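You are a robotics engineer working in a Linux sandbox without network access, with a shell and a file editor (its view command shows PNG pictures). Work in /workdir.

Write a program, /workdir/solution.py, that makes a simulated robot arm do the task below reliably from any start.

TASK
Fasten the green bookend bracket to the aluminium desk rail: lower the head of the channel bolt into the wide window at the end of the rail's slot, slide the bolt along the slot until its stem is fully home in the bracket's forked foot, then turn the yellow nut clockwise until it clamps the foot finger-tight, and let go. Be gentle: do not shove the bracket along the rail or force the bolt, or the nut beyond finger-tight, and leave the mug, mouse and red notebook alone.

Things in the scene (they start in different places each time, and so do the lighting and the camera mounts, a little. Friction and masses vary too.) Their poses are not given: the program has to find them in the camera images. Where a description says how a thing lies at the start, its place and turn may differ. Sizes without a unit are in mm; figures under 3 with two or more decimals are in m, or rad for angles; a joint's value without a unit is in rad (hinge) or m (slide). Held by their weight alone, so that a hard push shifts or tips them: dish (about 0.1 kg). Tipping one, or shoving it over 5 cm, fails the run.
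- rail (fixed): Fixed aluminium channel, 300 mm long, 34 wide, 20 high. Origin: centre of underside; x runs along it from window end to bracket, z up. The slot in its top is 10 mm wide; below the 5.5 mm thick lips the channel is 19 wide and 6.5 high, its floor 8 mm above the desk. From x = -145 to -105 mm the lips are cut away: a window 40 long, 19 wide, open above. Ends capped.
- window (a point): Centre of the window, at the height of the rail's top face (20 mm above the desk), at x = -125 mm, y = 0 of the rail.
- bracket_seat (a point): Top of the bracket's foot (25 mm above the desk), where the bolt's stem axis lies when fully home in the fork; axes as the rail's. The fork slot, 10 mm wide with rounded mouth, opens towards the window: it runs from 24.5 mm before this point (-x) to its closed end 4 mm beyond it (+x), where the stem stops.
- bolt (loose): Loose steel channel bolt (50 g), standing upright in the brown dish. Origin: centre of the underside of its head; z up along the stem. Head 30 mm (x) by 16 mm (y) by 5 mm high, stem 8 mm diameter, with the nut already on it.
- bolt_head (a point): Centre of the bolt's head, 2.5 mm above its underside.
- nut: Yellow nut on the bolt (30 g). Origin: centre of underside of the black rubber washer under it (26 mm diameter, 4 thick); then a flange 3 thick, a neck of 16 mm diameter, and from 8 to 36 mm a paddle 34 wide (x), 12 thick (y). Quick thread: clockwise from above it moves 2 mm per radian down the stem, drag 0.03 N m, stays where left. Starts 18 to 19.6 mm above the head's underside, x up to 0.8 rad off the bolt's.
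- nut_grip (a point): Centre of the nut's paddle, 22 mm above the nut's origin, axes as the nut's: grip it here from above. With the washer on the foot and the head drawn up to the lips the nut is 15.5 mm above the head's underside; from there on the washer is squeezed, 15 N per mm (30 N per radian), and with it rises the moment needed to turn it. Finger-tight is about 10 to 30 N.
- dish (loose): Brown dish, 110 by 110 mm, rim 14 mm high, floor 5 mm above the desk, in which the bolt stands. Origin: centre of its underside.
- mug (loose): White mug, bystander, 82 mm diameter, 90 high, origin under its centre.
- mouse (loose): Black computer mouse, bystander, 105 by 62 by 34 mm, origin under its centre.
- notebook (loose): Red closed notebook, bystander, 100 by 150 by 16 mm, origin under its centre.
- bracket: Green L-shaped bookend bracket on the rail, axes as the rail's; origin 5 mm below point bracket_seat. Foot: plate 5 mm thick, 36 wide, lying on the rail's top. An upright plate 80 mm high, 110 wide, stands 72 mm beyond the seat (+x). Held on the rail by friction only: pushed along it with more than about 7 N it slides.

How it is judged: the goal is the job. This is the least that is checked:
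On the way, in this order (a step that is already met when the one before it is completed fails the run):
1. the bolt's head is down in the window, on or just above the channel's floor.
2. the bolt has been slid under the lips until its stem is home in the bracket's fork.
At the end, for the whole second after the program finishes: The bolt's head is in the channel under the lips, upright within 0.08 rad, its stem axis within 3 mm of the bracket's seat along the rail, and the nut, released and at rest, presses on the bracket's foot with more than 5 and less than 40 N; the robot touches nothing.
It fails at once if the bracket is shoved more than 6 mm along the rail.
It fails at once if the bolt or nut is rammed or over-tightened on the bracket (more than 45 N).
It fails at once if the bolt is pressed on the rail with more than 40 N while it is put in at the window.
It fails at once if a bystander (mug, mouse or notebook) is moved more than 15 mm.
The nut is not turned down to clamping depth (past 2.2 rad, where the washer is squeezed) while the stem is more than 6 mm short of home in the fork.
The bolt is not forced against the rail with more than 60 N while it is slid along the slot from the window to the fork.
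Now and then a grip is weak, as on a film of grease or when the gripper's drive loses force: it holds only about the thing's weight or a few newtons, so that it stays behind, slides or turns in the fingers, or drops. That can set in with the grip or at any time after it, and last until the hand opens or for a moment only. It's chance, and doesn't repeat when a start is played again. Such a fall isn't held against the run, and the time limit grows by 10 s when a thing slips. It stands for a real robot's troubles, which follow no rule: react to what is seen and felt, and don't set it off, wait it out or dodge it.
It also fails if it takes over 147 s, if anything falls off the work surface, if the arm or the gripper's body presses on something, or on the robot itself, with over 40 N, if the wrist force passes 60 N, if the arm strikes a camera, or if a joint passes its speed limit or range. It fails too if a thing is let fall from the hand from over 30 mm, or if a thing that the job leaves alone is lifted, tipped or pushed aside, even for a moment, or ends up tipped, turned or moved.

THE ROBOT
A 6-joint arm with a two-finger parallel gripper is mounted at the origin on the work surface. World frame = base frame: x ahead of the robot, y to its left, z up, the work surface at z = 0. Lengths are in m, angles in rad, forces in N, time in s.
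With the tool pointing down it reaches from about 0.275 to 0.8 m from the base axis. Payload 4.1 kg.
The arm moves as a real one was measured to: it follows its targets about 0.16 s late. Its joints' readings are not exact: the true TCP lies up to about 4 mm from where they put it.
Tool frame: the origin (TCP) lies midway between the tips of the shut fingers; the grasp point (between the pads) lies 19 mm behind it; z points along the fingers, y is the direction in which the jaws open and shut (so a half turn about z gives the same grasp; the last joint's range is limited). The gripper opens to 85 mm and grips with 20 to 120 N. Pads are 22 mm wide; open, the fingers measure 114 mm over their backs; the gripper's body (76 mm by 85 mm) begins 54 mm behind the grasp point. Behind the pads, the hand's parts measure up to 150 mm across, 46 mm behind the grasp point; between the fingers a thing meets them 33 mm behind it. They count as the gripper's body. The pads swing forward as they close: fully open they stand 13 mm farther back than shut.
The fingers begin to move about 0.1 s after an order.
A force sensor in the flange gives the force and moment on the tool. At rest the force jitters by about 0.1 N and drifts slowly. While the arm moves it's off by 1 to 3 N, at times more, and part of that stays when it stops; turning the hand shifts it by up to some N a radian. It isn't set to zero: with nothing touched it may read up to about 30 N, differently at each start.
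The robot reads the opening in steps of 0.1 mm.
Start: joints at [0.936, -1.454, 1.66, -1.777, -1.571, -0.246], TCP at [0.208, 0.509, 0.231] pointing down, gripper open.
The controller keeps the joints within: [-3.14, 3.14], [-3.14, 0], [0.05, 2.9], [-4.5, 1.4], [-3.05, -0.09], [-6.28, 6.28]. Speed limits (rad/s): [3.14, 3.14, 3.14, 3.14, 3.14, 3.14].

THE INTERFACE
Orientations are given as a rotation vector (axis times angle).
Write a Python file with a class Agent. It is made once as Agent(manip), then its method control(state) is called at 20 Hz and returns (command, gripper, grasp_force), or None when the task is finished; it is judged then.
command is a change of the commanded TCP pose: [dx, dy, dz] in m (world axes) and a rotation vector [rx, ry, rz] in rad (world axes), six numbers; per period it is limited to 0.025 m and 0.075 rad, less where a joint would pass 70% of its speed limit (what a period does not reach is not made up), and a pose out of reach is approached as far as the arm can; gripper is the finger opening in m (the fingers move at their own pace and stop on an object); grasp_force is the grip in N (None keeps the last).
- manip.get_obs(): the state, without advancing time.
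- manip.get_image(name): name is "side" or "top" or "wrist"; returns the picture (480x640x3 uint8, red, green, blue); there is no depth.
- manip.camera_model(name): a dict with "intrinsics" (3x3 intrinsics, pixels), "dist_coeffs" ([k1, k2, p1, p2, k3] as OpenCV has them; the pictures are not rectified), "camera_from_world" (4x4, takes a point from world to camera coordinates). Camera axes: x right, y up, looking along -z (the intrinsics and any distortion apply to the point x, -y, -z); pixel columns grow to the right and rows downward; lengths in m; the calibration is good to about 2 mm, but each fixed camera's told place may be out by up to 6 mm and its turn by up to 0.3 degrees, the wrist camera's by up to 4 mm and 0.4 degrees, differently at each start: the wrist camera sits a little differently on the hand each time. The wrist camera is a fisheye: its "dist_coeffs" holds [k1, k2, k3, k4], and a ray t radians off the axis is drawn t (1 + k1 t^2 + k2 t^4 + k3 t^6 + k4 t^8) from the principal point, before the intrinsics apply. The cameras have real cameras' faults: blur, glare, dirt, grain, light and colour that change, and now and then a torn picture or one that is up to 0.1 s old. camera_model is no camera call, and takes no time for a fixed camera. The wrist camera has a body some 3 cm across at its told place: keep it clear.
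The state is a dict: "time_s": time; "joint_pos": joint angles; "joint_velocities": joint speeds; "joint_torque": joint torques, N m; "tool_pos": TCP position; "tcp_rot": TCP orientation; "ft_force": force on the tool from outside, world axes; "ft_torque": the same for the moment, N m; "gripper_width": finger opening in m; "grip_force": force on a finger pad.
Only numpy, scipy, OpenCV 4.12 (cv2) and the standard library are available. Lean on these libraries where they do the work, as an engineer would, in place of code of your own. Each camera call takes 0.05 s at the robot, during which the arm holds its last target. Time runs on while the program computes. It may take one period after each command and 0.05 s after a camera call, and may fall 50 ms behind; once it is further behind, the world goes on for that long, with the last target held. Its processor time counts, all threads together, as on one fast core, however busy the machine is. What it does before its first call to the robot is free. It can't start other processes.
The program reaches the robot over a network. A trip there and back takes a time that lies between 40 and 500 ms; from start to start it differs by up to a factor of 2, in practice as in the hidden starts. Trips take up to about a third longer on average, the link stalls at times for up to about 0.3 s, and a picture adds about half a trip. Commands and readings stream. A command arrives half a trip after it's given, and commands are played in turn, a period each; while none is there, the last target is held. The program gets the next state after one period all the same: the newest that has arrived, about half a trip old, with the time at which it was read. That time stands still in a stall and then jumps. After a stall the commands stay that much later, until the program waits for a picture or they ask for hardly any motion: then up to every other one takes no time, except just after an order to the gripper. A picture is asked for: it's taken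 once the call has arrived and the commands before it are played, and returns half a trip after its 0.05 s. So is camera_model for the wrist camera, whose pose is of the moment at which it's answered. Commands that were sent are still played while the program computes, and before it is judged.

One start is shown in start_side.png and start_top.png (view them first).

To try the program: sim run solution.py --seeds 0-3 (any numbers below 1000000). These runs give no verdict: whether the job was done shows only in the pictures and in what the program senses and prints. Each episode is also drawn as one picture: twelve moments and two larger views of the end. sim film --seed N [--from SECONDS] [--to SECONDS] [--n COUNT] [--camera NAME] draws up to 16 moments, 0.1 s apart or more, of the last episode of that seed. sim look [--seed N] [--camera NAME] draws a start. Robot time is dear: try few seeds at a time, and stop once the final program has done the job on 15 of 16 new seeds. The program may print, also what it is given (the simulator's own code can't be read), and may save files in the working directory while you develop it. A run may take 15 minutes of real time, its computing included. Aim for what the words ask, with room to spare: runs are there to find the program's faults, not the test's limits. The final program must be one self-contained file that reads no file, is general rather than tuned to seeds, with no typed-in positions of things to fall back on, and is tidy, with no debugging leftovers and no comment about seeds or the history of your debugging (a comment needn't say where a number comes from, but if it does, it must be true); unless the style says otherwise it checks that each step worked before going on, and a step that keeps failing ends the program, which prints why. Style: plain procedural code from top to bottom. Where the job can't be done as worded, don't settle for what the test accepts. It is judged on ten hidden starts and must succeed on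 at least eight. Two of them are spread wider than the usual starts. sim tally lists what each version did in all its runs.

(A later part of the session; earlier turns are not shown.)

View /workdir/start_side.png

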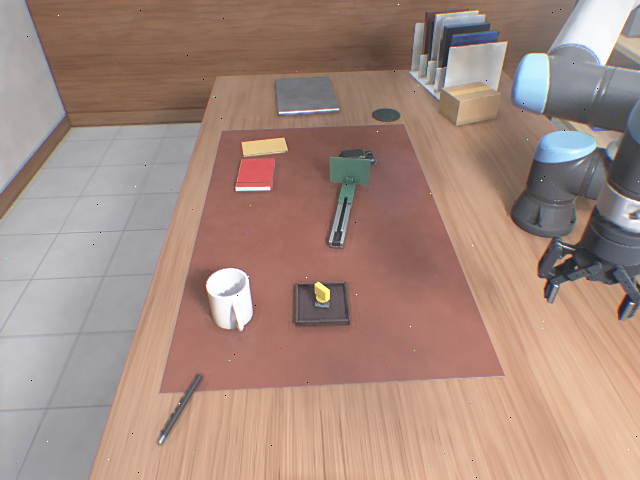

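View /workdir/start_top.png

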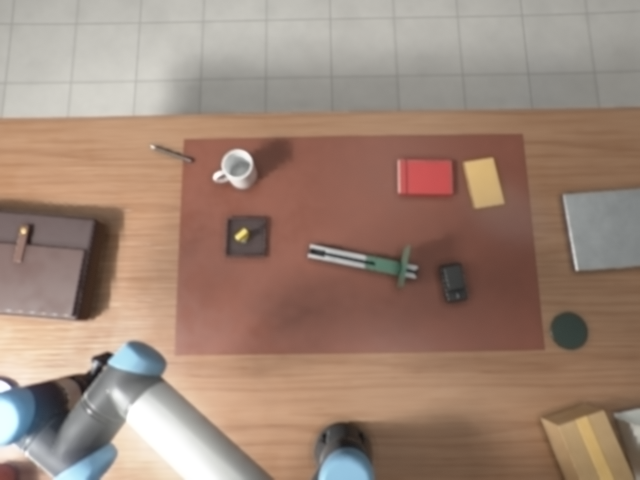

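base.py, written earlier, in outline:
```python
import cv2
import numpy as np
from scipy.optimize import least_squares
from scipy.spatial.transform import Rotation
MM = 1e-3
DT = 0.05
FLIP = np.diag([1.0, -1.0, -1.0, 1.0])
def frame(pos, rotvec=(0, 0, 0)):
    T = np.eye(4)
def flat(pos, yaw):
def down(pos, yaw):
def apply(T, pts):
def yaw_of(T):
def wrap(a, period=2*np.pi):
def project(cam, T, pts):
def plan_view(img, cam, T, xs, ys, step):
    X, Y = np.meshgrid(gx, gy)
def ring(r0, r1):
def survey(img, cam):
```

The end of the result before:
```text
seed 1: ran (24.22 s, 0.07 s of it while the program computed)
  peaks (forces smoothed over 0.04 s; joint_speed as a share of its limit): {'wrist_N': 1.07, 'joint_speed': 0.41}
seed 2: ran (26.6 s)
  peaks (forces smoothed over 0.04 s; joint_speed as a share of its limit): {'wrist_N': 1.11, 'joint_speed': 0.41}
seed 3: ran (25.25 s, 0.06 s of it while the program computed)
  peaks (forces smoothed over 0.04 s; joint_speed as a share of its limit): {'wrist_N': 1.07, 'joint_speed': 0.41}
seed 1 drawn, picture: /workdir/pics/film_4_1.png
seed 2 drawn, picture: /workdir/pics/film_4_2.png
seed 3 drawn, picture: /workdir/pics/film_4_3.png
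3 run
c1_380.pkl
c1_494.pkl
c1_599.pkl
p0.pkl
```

```bash
cd /workdir; cat > t1.py <<'E'
from base import *
import pickle,glob
np.set_printoptions(precision=4,suppress=True,linewidth=170)
import matplotlib
E
python3 t1.py; cat > t1.py <<'E'
from base import *
import pickle,glob
np.set_printoptions(precision=4,suppress=True,linewidth=170)
for j,f in enumerate(sorted(glob.glob('d/c1_*'))):
    top,pics,log=pickle.load(open(f,'rb'))
    ims=[p[1][...,::-1] for p in pics]+[top[0][...,::-1]]*2
    cv2.imwrite(f'm{j}.png',np.vstack([np.hstack(ims[i:i+3]) for i in (0,3,6)]))
    for name,img,cam,st,pos,yaw in pics:
        T=frame(st['tool_pos'],st['tcp_rot'])
        X=np.linalg.inv(T)@np.linalg.inv(cam['camera_from_world'])
        print(name,X[:3,3]*1000,Rotation.from_matrix(X[:3,:3]).as_rotvec(),(st['tool_pos']-pos)*1000,wrap(yaw_of(T)-yaw).round(4),st['ft_force'],st['ft_torque'])
E
python3 t1.py
```

View /workdir/m0.png

View /workdir/m1.png

View /workdir/m2.png

```text
nut [  81.514    -2.1219 -142.7335] [2.0445 2.046  0.3343] [ 0.0054 -0.0018  0.0019] 0.0 [1.5177 0.6861 0.0876] [ 0.0073 -0.0342 -0.0084]
nut [  81.513    -2.1236 -142.7409] [2.0445 2.046  0.3343] [ 0.0012 -0.0036 -0.0048] -0.0 [ 2.5703 -2.4878  0.5128] [-0.0261 -0.0508 -0.0122]
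nut [  81.5161   -2.124  -142.7397] [2.0445 2.046  0.3343] [-0.0026  0.0009 -0.0048] 0.0 [ 0.2071 -3.6297  0.4144] [-0.0411 -0.0041  0.0062]
nut [  81.5132   -2.1172 -142.735 ] [2.0445 2.046  0.3343] [ 0.0069 -0.0011  0.0004] -0.0 [ 0.3683 -3.2983  0.1456] [-0.0431 -0.0128  0.0149]
rail [  81.5123   -2.123  -142.7403] [2.0445 2.046  0.3343] [-0.0025 -0.0019 -0.0051] -0.0 [ 0.5916 -2.826   0.3468] [-0.04   -0.0248 -0.0017]
rail [  81.5143   -2.1204 -142.7401] [2.0445 2.046  0.3343] [ 0.0007 -0.0004 -0.0056] 0.0 [ 0.3527 -3.5695  0.5527] [-0.0432 -0.0217  0.0063]
rail [  81.5162   -2.1198 -142.7374] [2.0445 2.046  0.3343] [ 0.0044  0.0029 -0.0022] -0.0 [ 0.3453 -2.6664  0.3441] [-0.0429 -0.0248  0.0188]
nut [  81.5141   -2.1212 -142.7351] [2.0445 2.046  0.3343] [-0.0009 -0.0046 -0.002 ] -0.0 [ 2.9042  0.0338 -2.4487] [-0.0385 -0.0198 -0.057 ]
nut [  81.5114   -2.1196 -142.7355] [2.0445 2.046  0.3343] [ 0.0007 -0.0013 -0.0022] 0.0 [-5.7764 -6.0648 -1.5271] [-0.0373  0.0318 -0.1078]
nut [  81.515    -2.1233 -142.7369] [2.0445 2.046  0.3343] [-0.0025 -0.0018 -0.0034] -0.0 [-9.9799  2.7698 -1.9845] [ 0.0389  0.0351 -0.162 ]
nut [  81.515    -2.1218 -142.7372] [2.0445 2.046  0.3343] [-0.002  -0.0018 -0.0037] 0.0 [-10.045    2.9537  -1.7305] [ 0.0223  0.0313 -0.16  ]
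rail [  81.5122   -2.1223 -142.7392] [2.0445 2.046  0.3343] [-0.0011 -0.004  -0.0057] -0.0 [-11.1596   3.209   -2.1587] [ 0.045   0.0427 -0.1791]
rail [  81.5123   -2.1228 -142.7339] [2.0445 2.046  0.3343] [ 0.0001 -0.0041 -0.001 ] -0.0 [-10.24     2.0822  -1.809 ] [ 0.0511  0.02   -0.1707]
rail [  81.5118   -2.1237 -142.742 ] [2.0445 2.046  0.3343] [-0.0025 -0.0046 -0.0088] -0.0 [-10.1628   3.394   -1.9374] [ 0.0353  0.0365 -0.1729]
nut [  81.5143   -2.119  -142.7365] [2.0445 2.046  0.3343] [0.0048 0.002  0.0038] -0.0 [-0.1236 -1.461  -7.0038] [ 0.0499  0.0958 -0.0069]
nut [  81.5141   -2.1183 -142.7328] [2.0445 2.046  0.3343] [0.0047 0.0019 0.0068] 0.0 [-3.2185 -3.2681 -6.8902] [ 0.1261 -0.0879 -0.0216]
nut [  81.5081   -2.1129 -142.7333] [2.0445 2.046  0.3343] [ 0.0085 -0.0053  0.0068] -0.0 [-4.9523 -0.1645 -7.0423] [-0.0381 -0.1559  0.0274]
nut [  81.5166   -2.1173 -142.7404] [2.0445 2.046  0.3343] [0.0041 0.0052 0.0001] -0.0 [-4.8064  0.163  -7.0634] [-0.0443 -0.1521  0.0282]
rail [  81.512    -2.1188 -142.7344] [2.0445 2.046  0.3343] [ 0.0034 -0.0006  0.0053] -0.0 [-4.9918  1.1344 -7.1949] [-0.0582 -0.1671  0.0255]
rail [  81.5157   -2.1178 -142.7389] [2.0445 2.046  0.3343] [0.0035 0.003  0.0008] -0.0 [-4.7297  0.155  -6.852 ] [-0.0514 -0.1678  0.0234]
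rail [  81.5147   -2.1151 -142.7374] [2.0445 2.046  0.3343] [0.0058 0.0016 0.0024] -0.0 [-4.8877  0.4495 -6.8725] [-0.0355 -0.1561  0.0094]
Traceback (most recent call last):
  File "/workdir/t1.py", line 4, in <module>
    import matplotlib
ModuleNotFoundError: No module named 'matplotlib'
```

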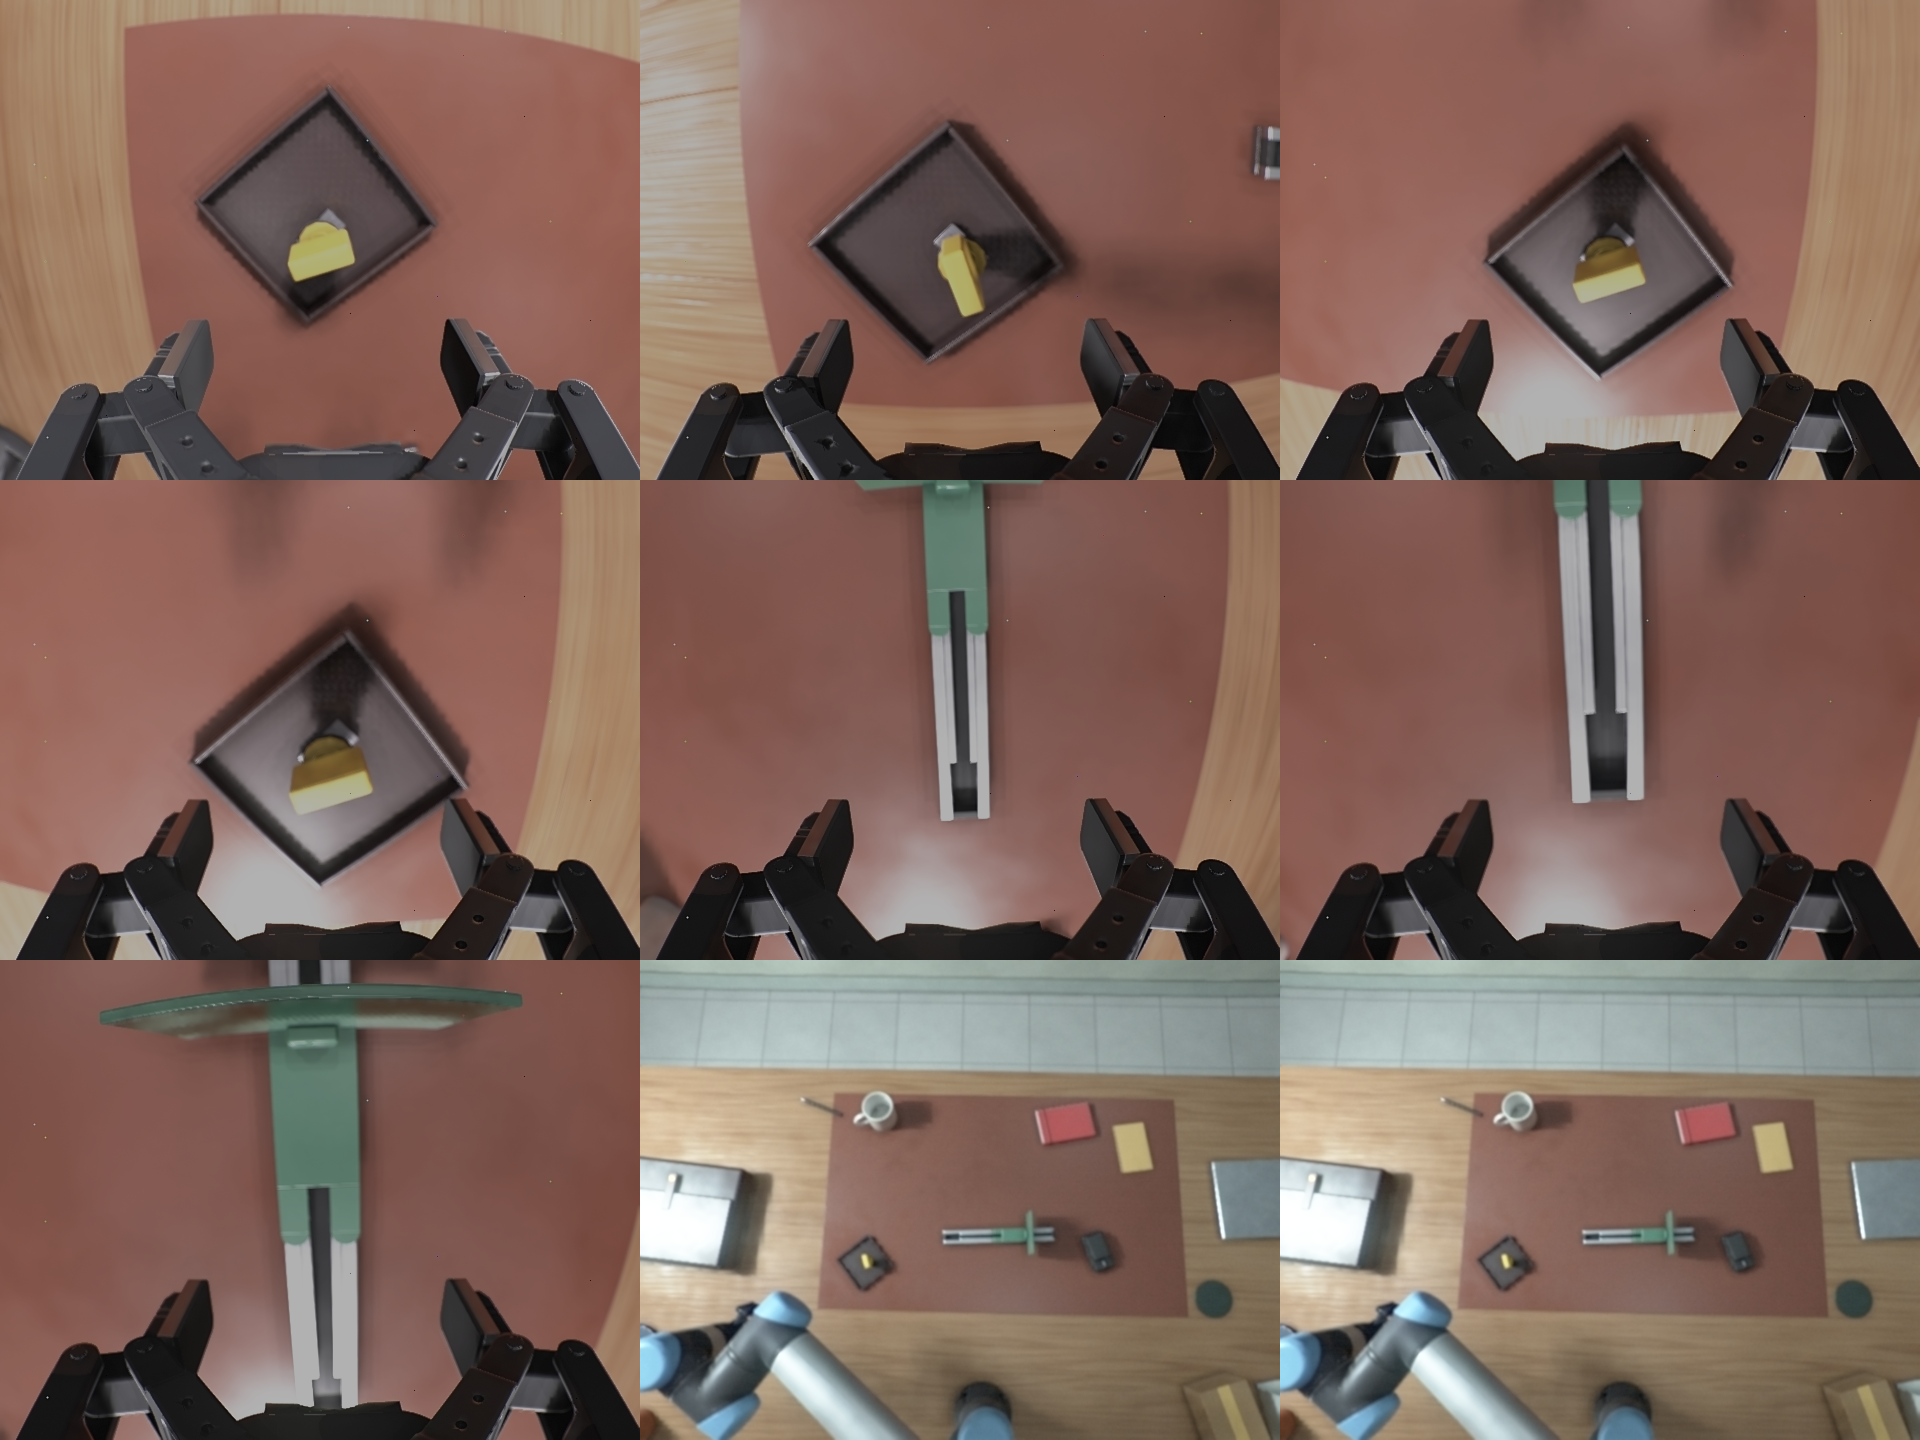

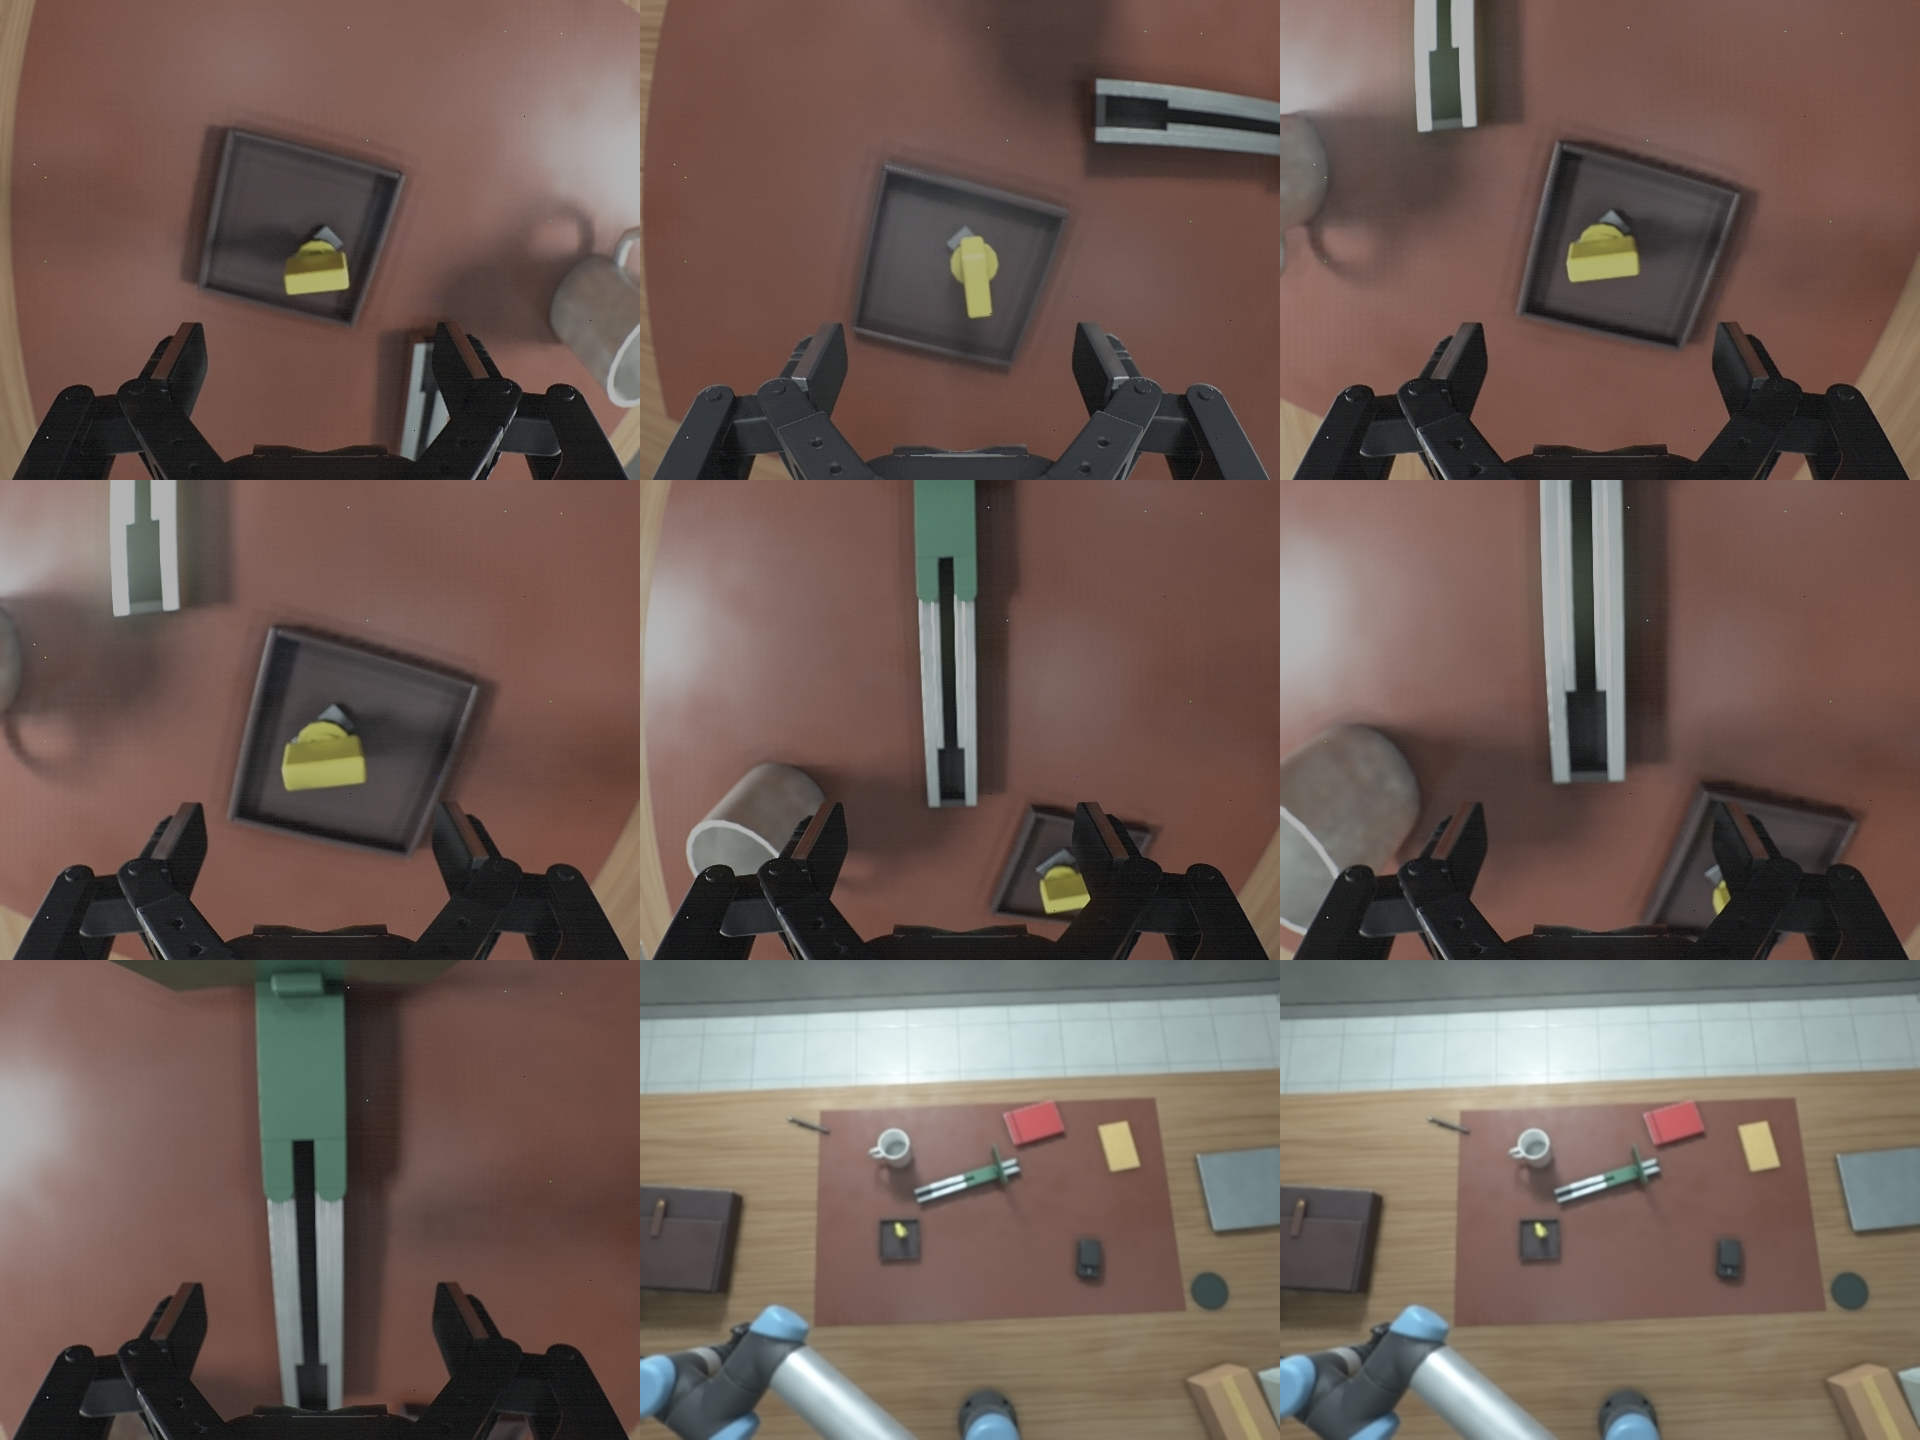

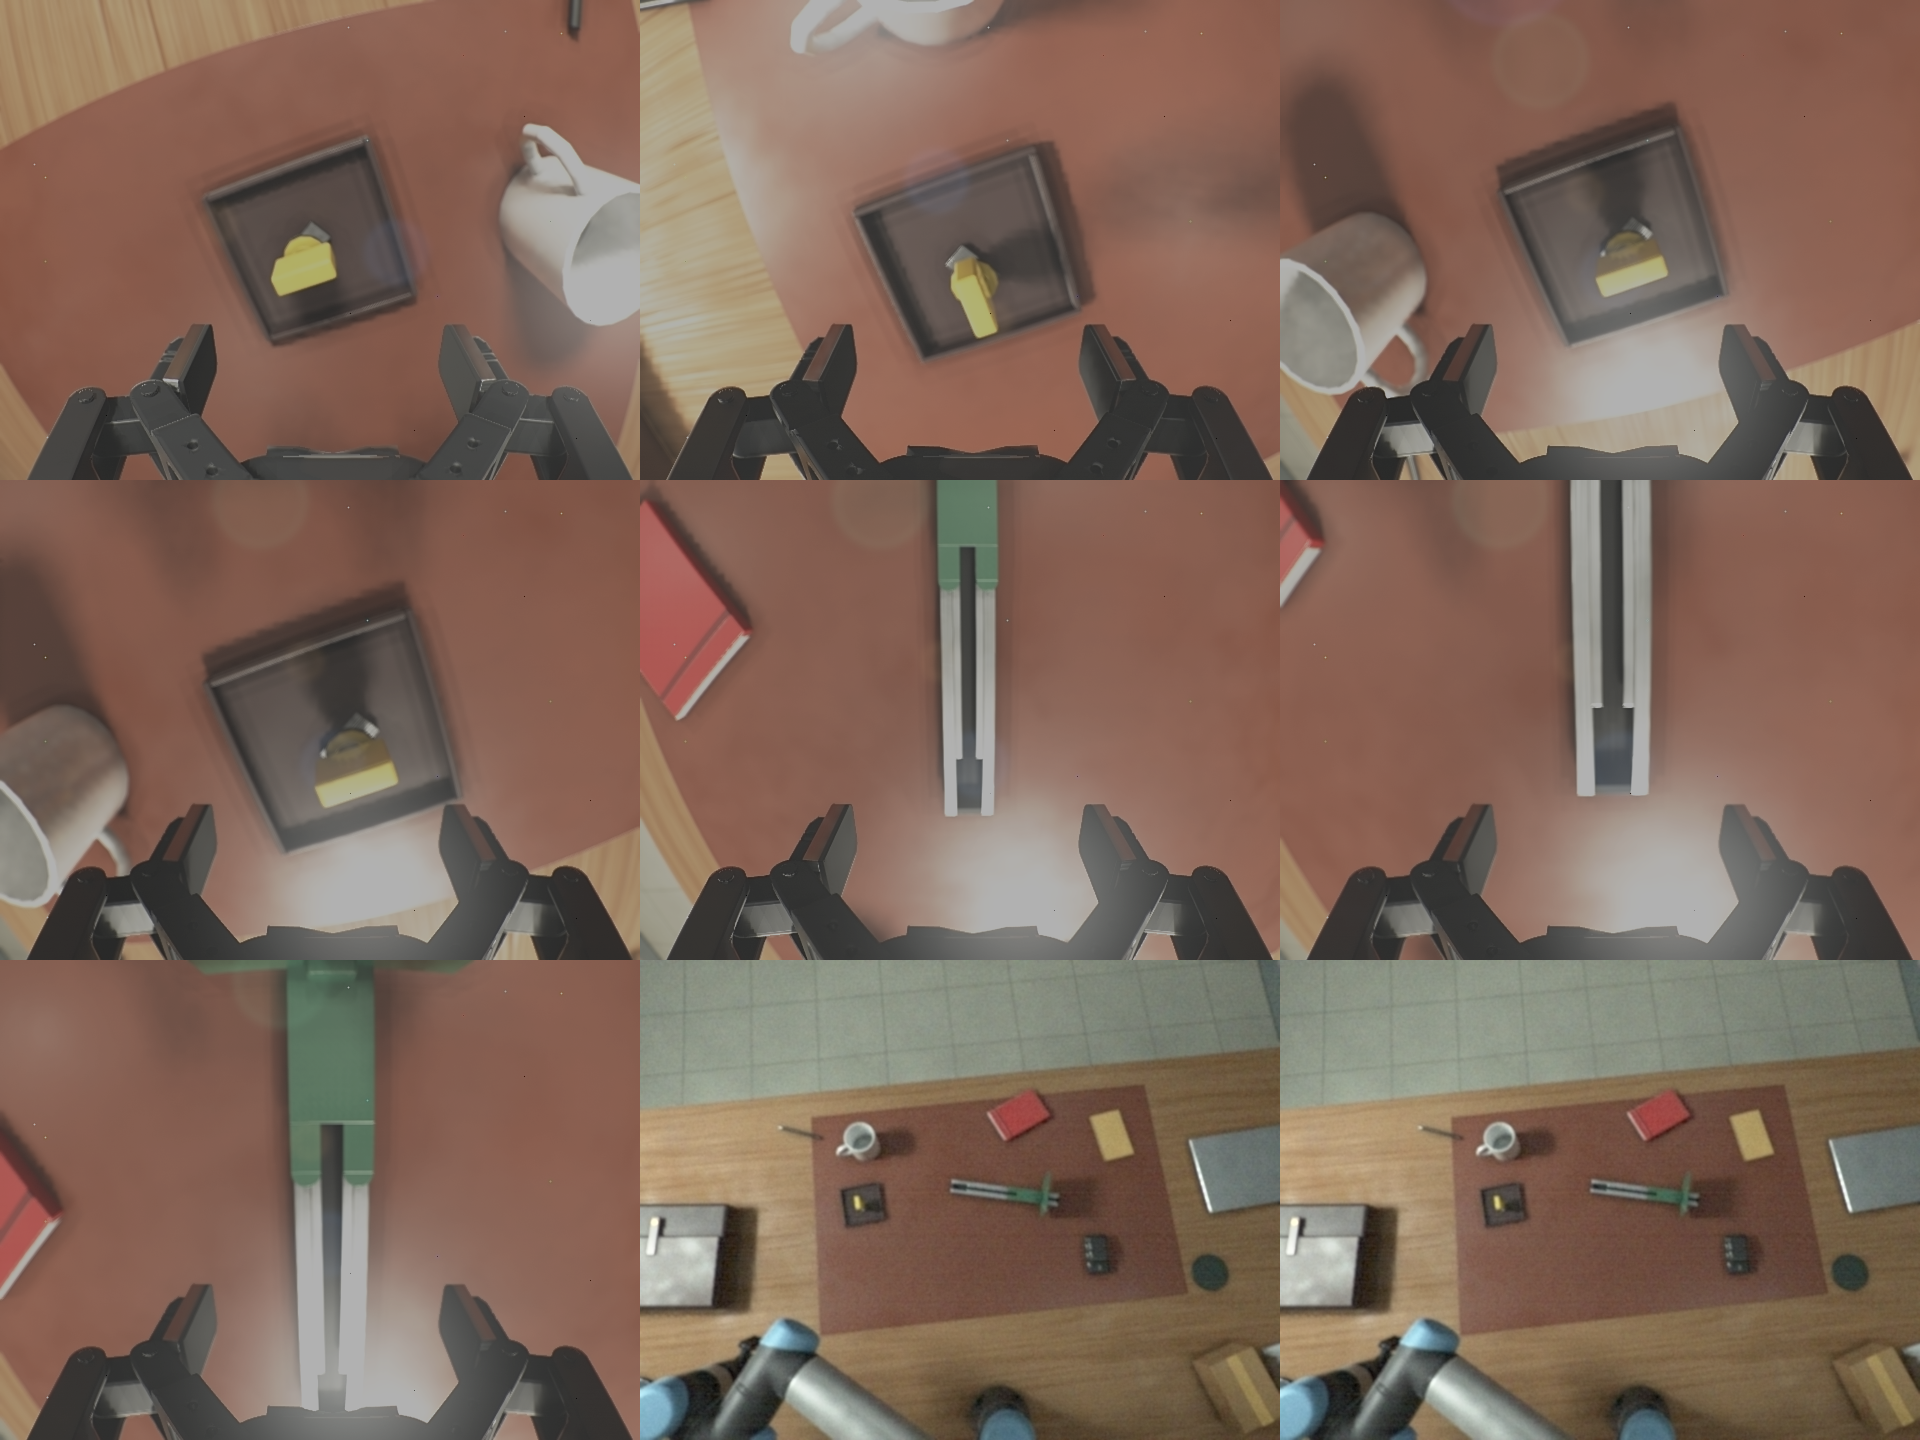

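```bash
cd /workdir; cat > t1.py <<'E'
from base import *
import pickle,glob
np.set_printoptions(precision=3,suppress=True,linewidth=170)
rows=[]
for j,f in enumerate(sorted(glob.glob('d/c1_*'))):
    top,pics,log=pickle.load(open(f,'rb'))
    rows.append(np.hstack([cv2.resize(p[1][210:340,265:385,::-1],None,fx=4,fy=4,interpolation=cv2.INTER_CUBIC) for p in pics[:4]]))
cv2.imwrite('m.png',np.vstack(rows))
E
python3 t1.py
cat > plot.py <<'E'
import cv2,numpy as np
def plot(t,series,fn,W=1800,H=200,marks=()):
    rows=[]
    t=np.asarray(t)
    for name,Y in series:
        Y=np.asarray(Y,float).reshape(len(t),-1); im=np.full((H,W,3),255,np.uint8)
        lo,hi=Y.min(),Y.max()+1e-9
        X=60+(t-t[0])/(t[-1]-t[0])*(W-70)
        for g in np.linspace(lo,hi,5):
            y=int(H-12-(g-lo)/(hi-lo)*(H-30)); cv2.line(im,(60,y),(W,y),(220,220,220)); cv2.putText(im,'%.3g'%g,(0,y),0,0.4,(0,0,0))
        for s in range(int(t[0])+1,int(t[-1])+1,max(1,int((t[-1]-t[0])/40))):
            x=int(60+(s-t[0])/(t[-1]-t[0])*(W-70)); cv2.line(im,(x,0),(x,H),(230,230,230)); cv2.putText(im,str(s),(x,H-2),0,0.35,(0,0,0))
        for k in range(Y.shape[1]):
            cv2.polylines(im,[np.c_[X,H-12-(Y[:,k]-lo)/(hi-lo)*(H-30)].astype(np.int32)],False,[(0,0,220),(0,150,0),(220,0,0),(0,0,0),(200,0,200),(0,160,200)][k],1,cv2.LINE_AA)
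        cv2.putText(im,name,(70,12),0,0.5,(0,0,0)); rows.append(im)
    cv2.imwrite(fn,np.vstack(rows))
E
cat > t2.py <<'E'
from base import *
from plot import plot
import pickle,glob
ser=[]
for j,f in enumerate(sorted(glob.glob('d/c1_*'))[:2]):
    top,pics,log=pickle.load(open(f,'rb'))
    t=[l[0]['time_s'] for l in log]
    R=np.array([Rotation.from_rotvec(l[0]['tcp_rot']).as_matrix() for l in log])
    F=np.einsum('nji,nj->ni',R,[l[0]['ft_force'] for l in log]);M=np.einsum('nji,nj->ni',R,[l[0]['ft_torque'] for l in log])
    plot(t,[('Ftool',F-F[0]),('Mtool',M-M[0]),('yaw',[(l[2],) for l in log]),('z',[(l[1][2],l[0]['tool_pos'][2]) for l in log])],f'g{j}.png',H=170)
cv2.imwrite('g.png',np.vstack([cv2.imread(f'g{j}.png') for j in (0,1)]))
E
python3 t2.py
```

View /workdir/m.png

View /workdir/g.png

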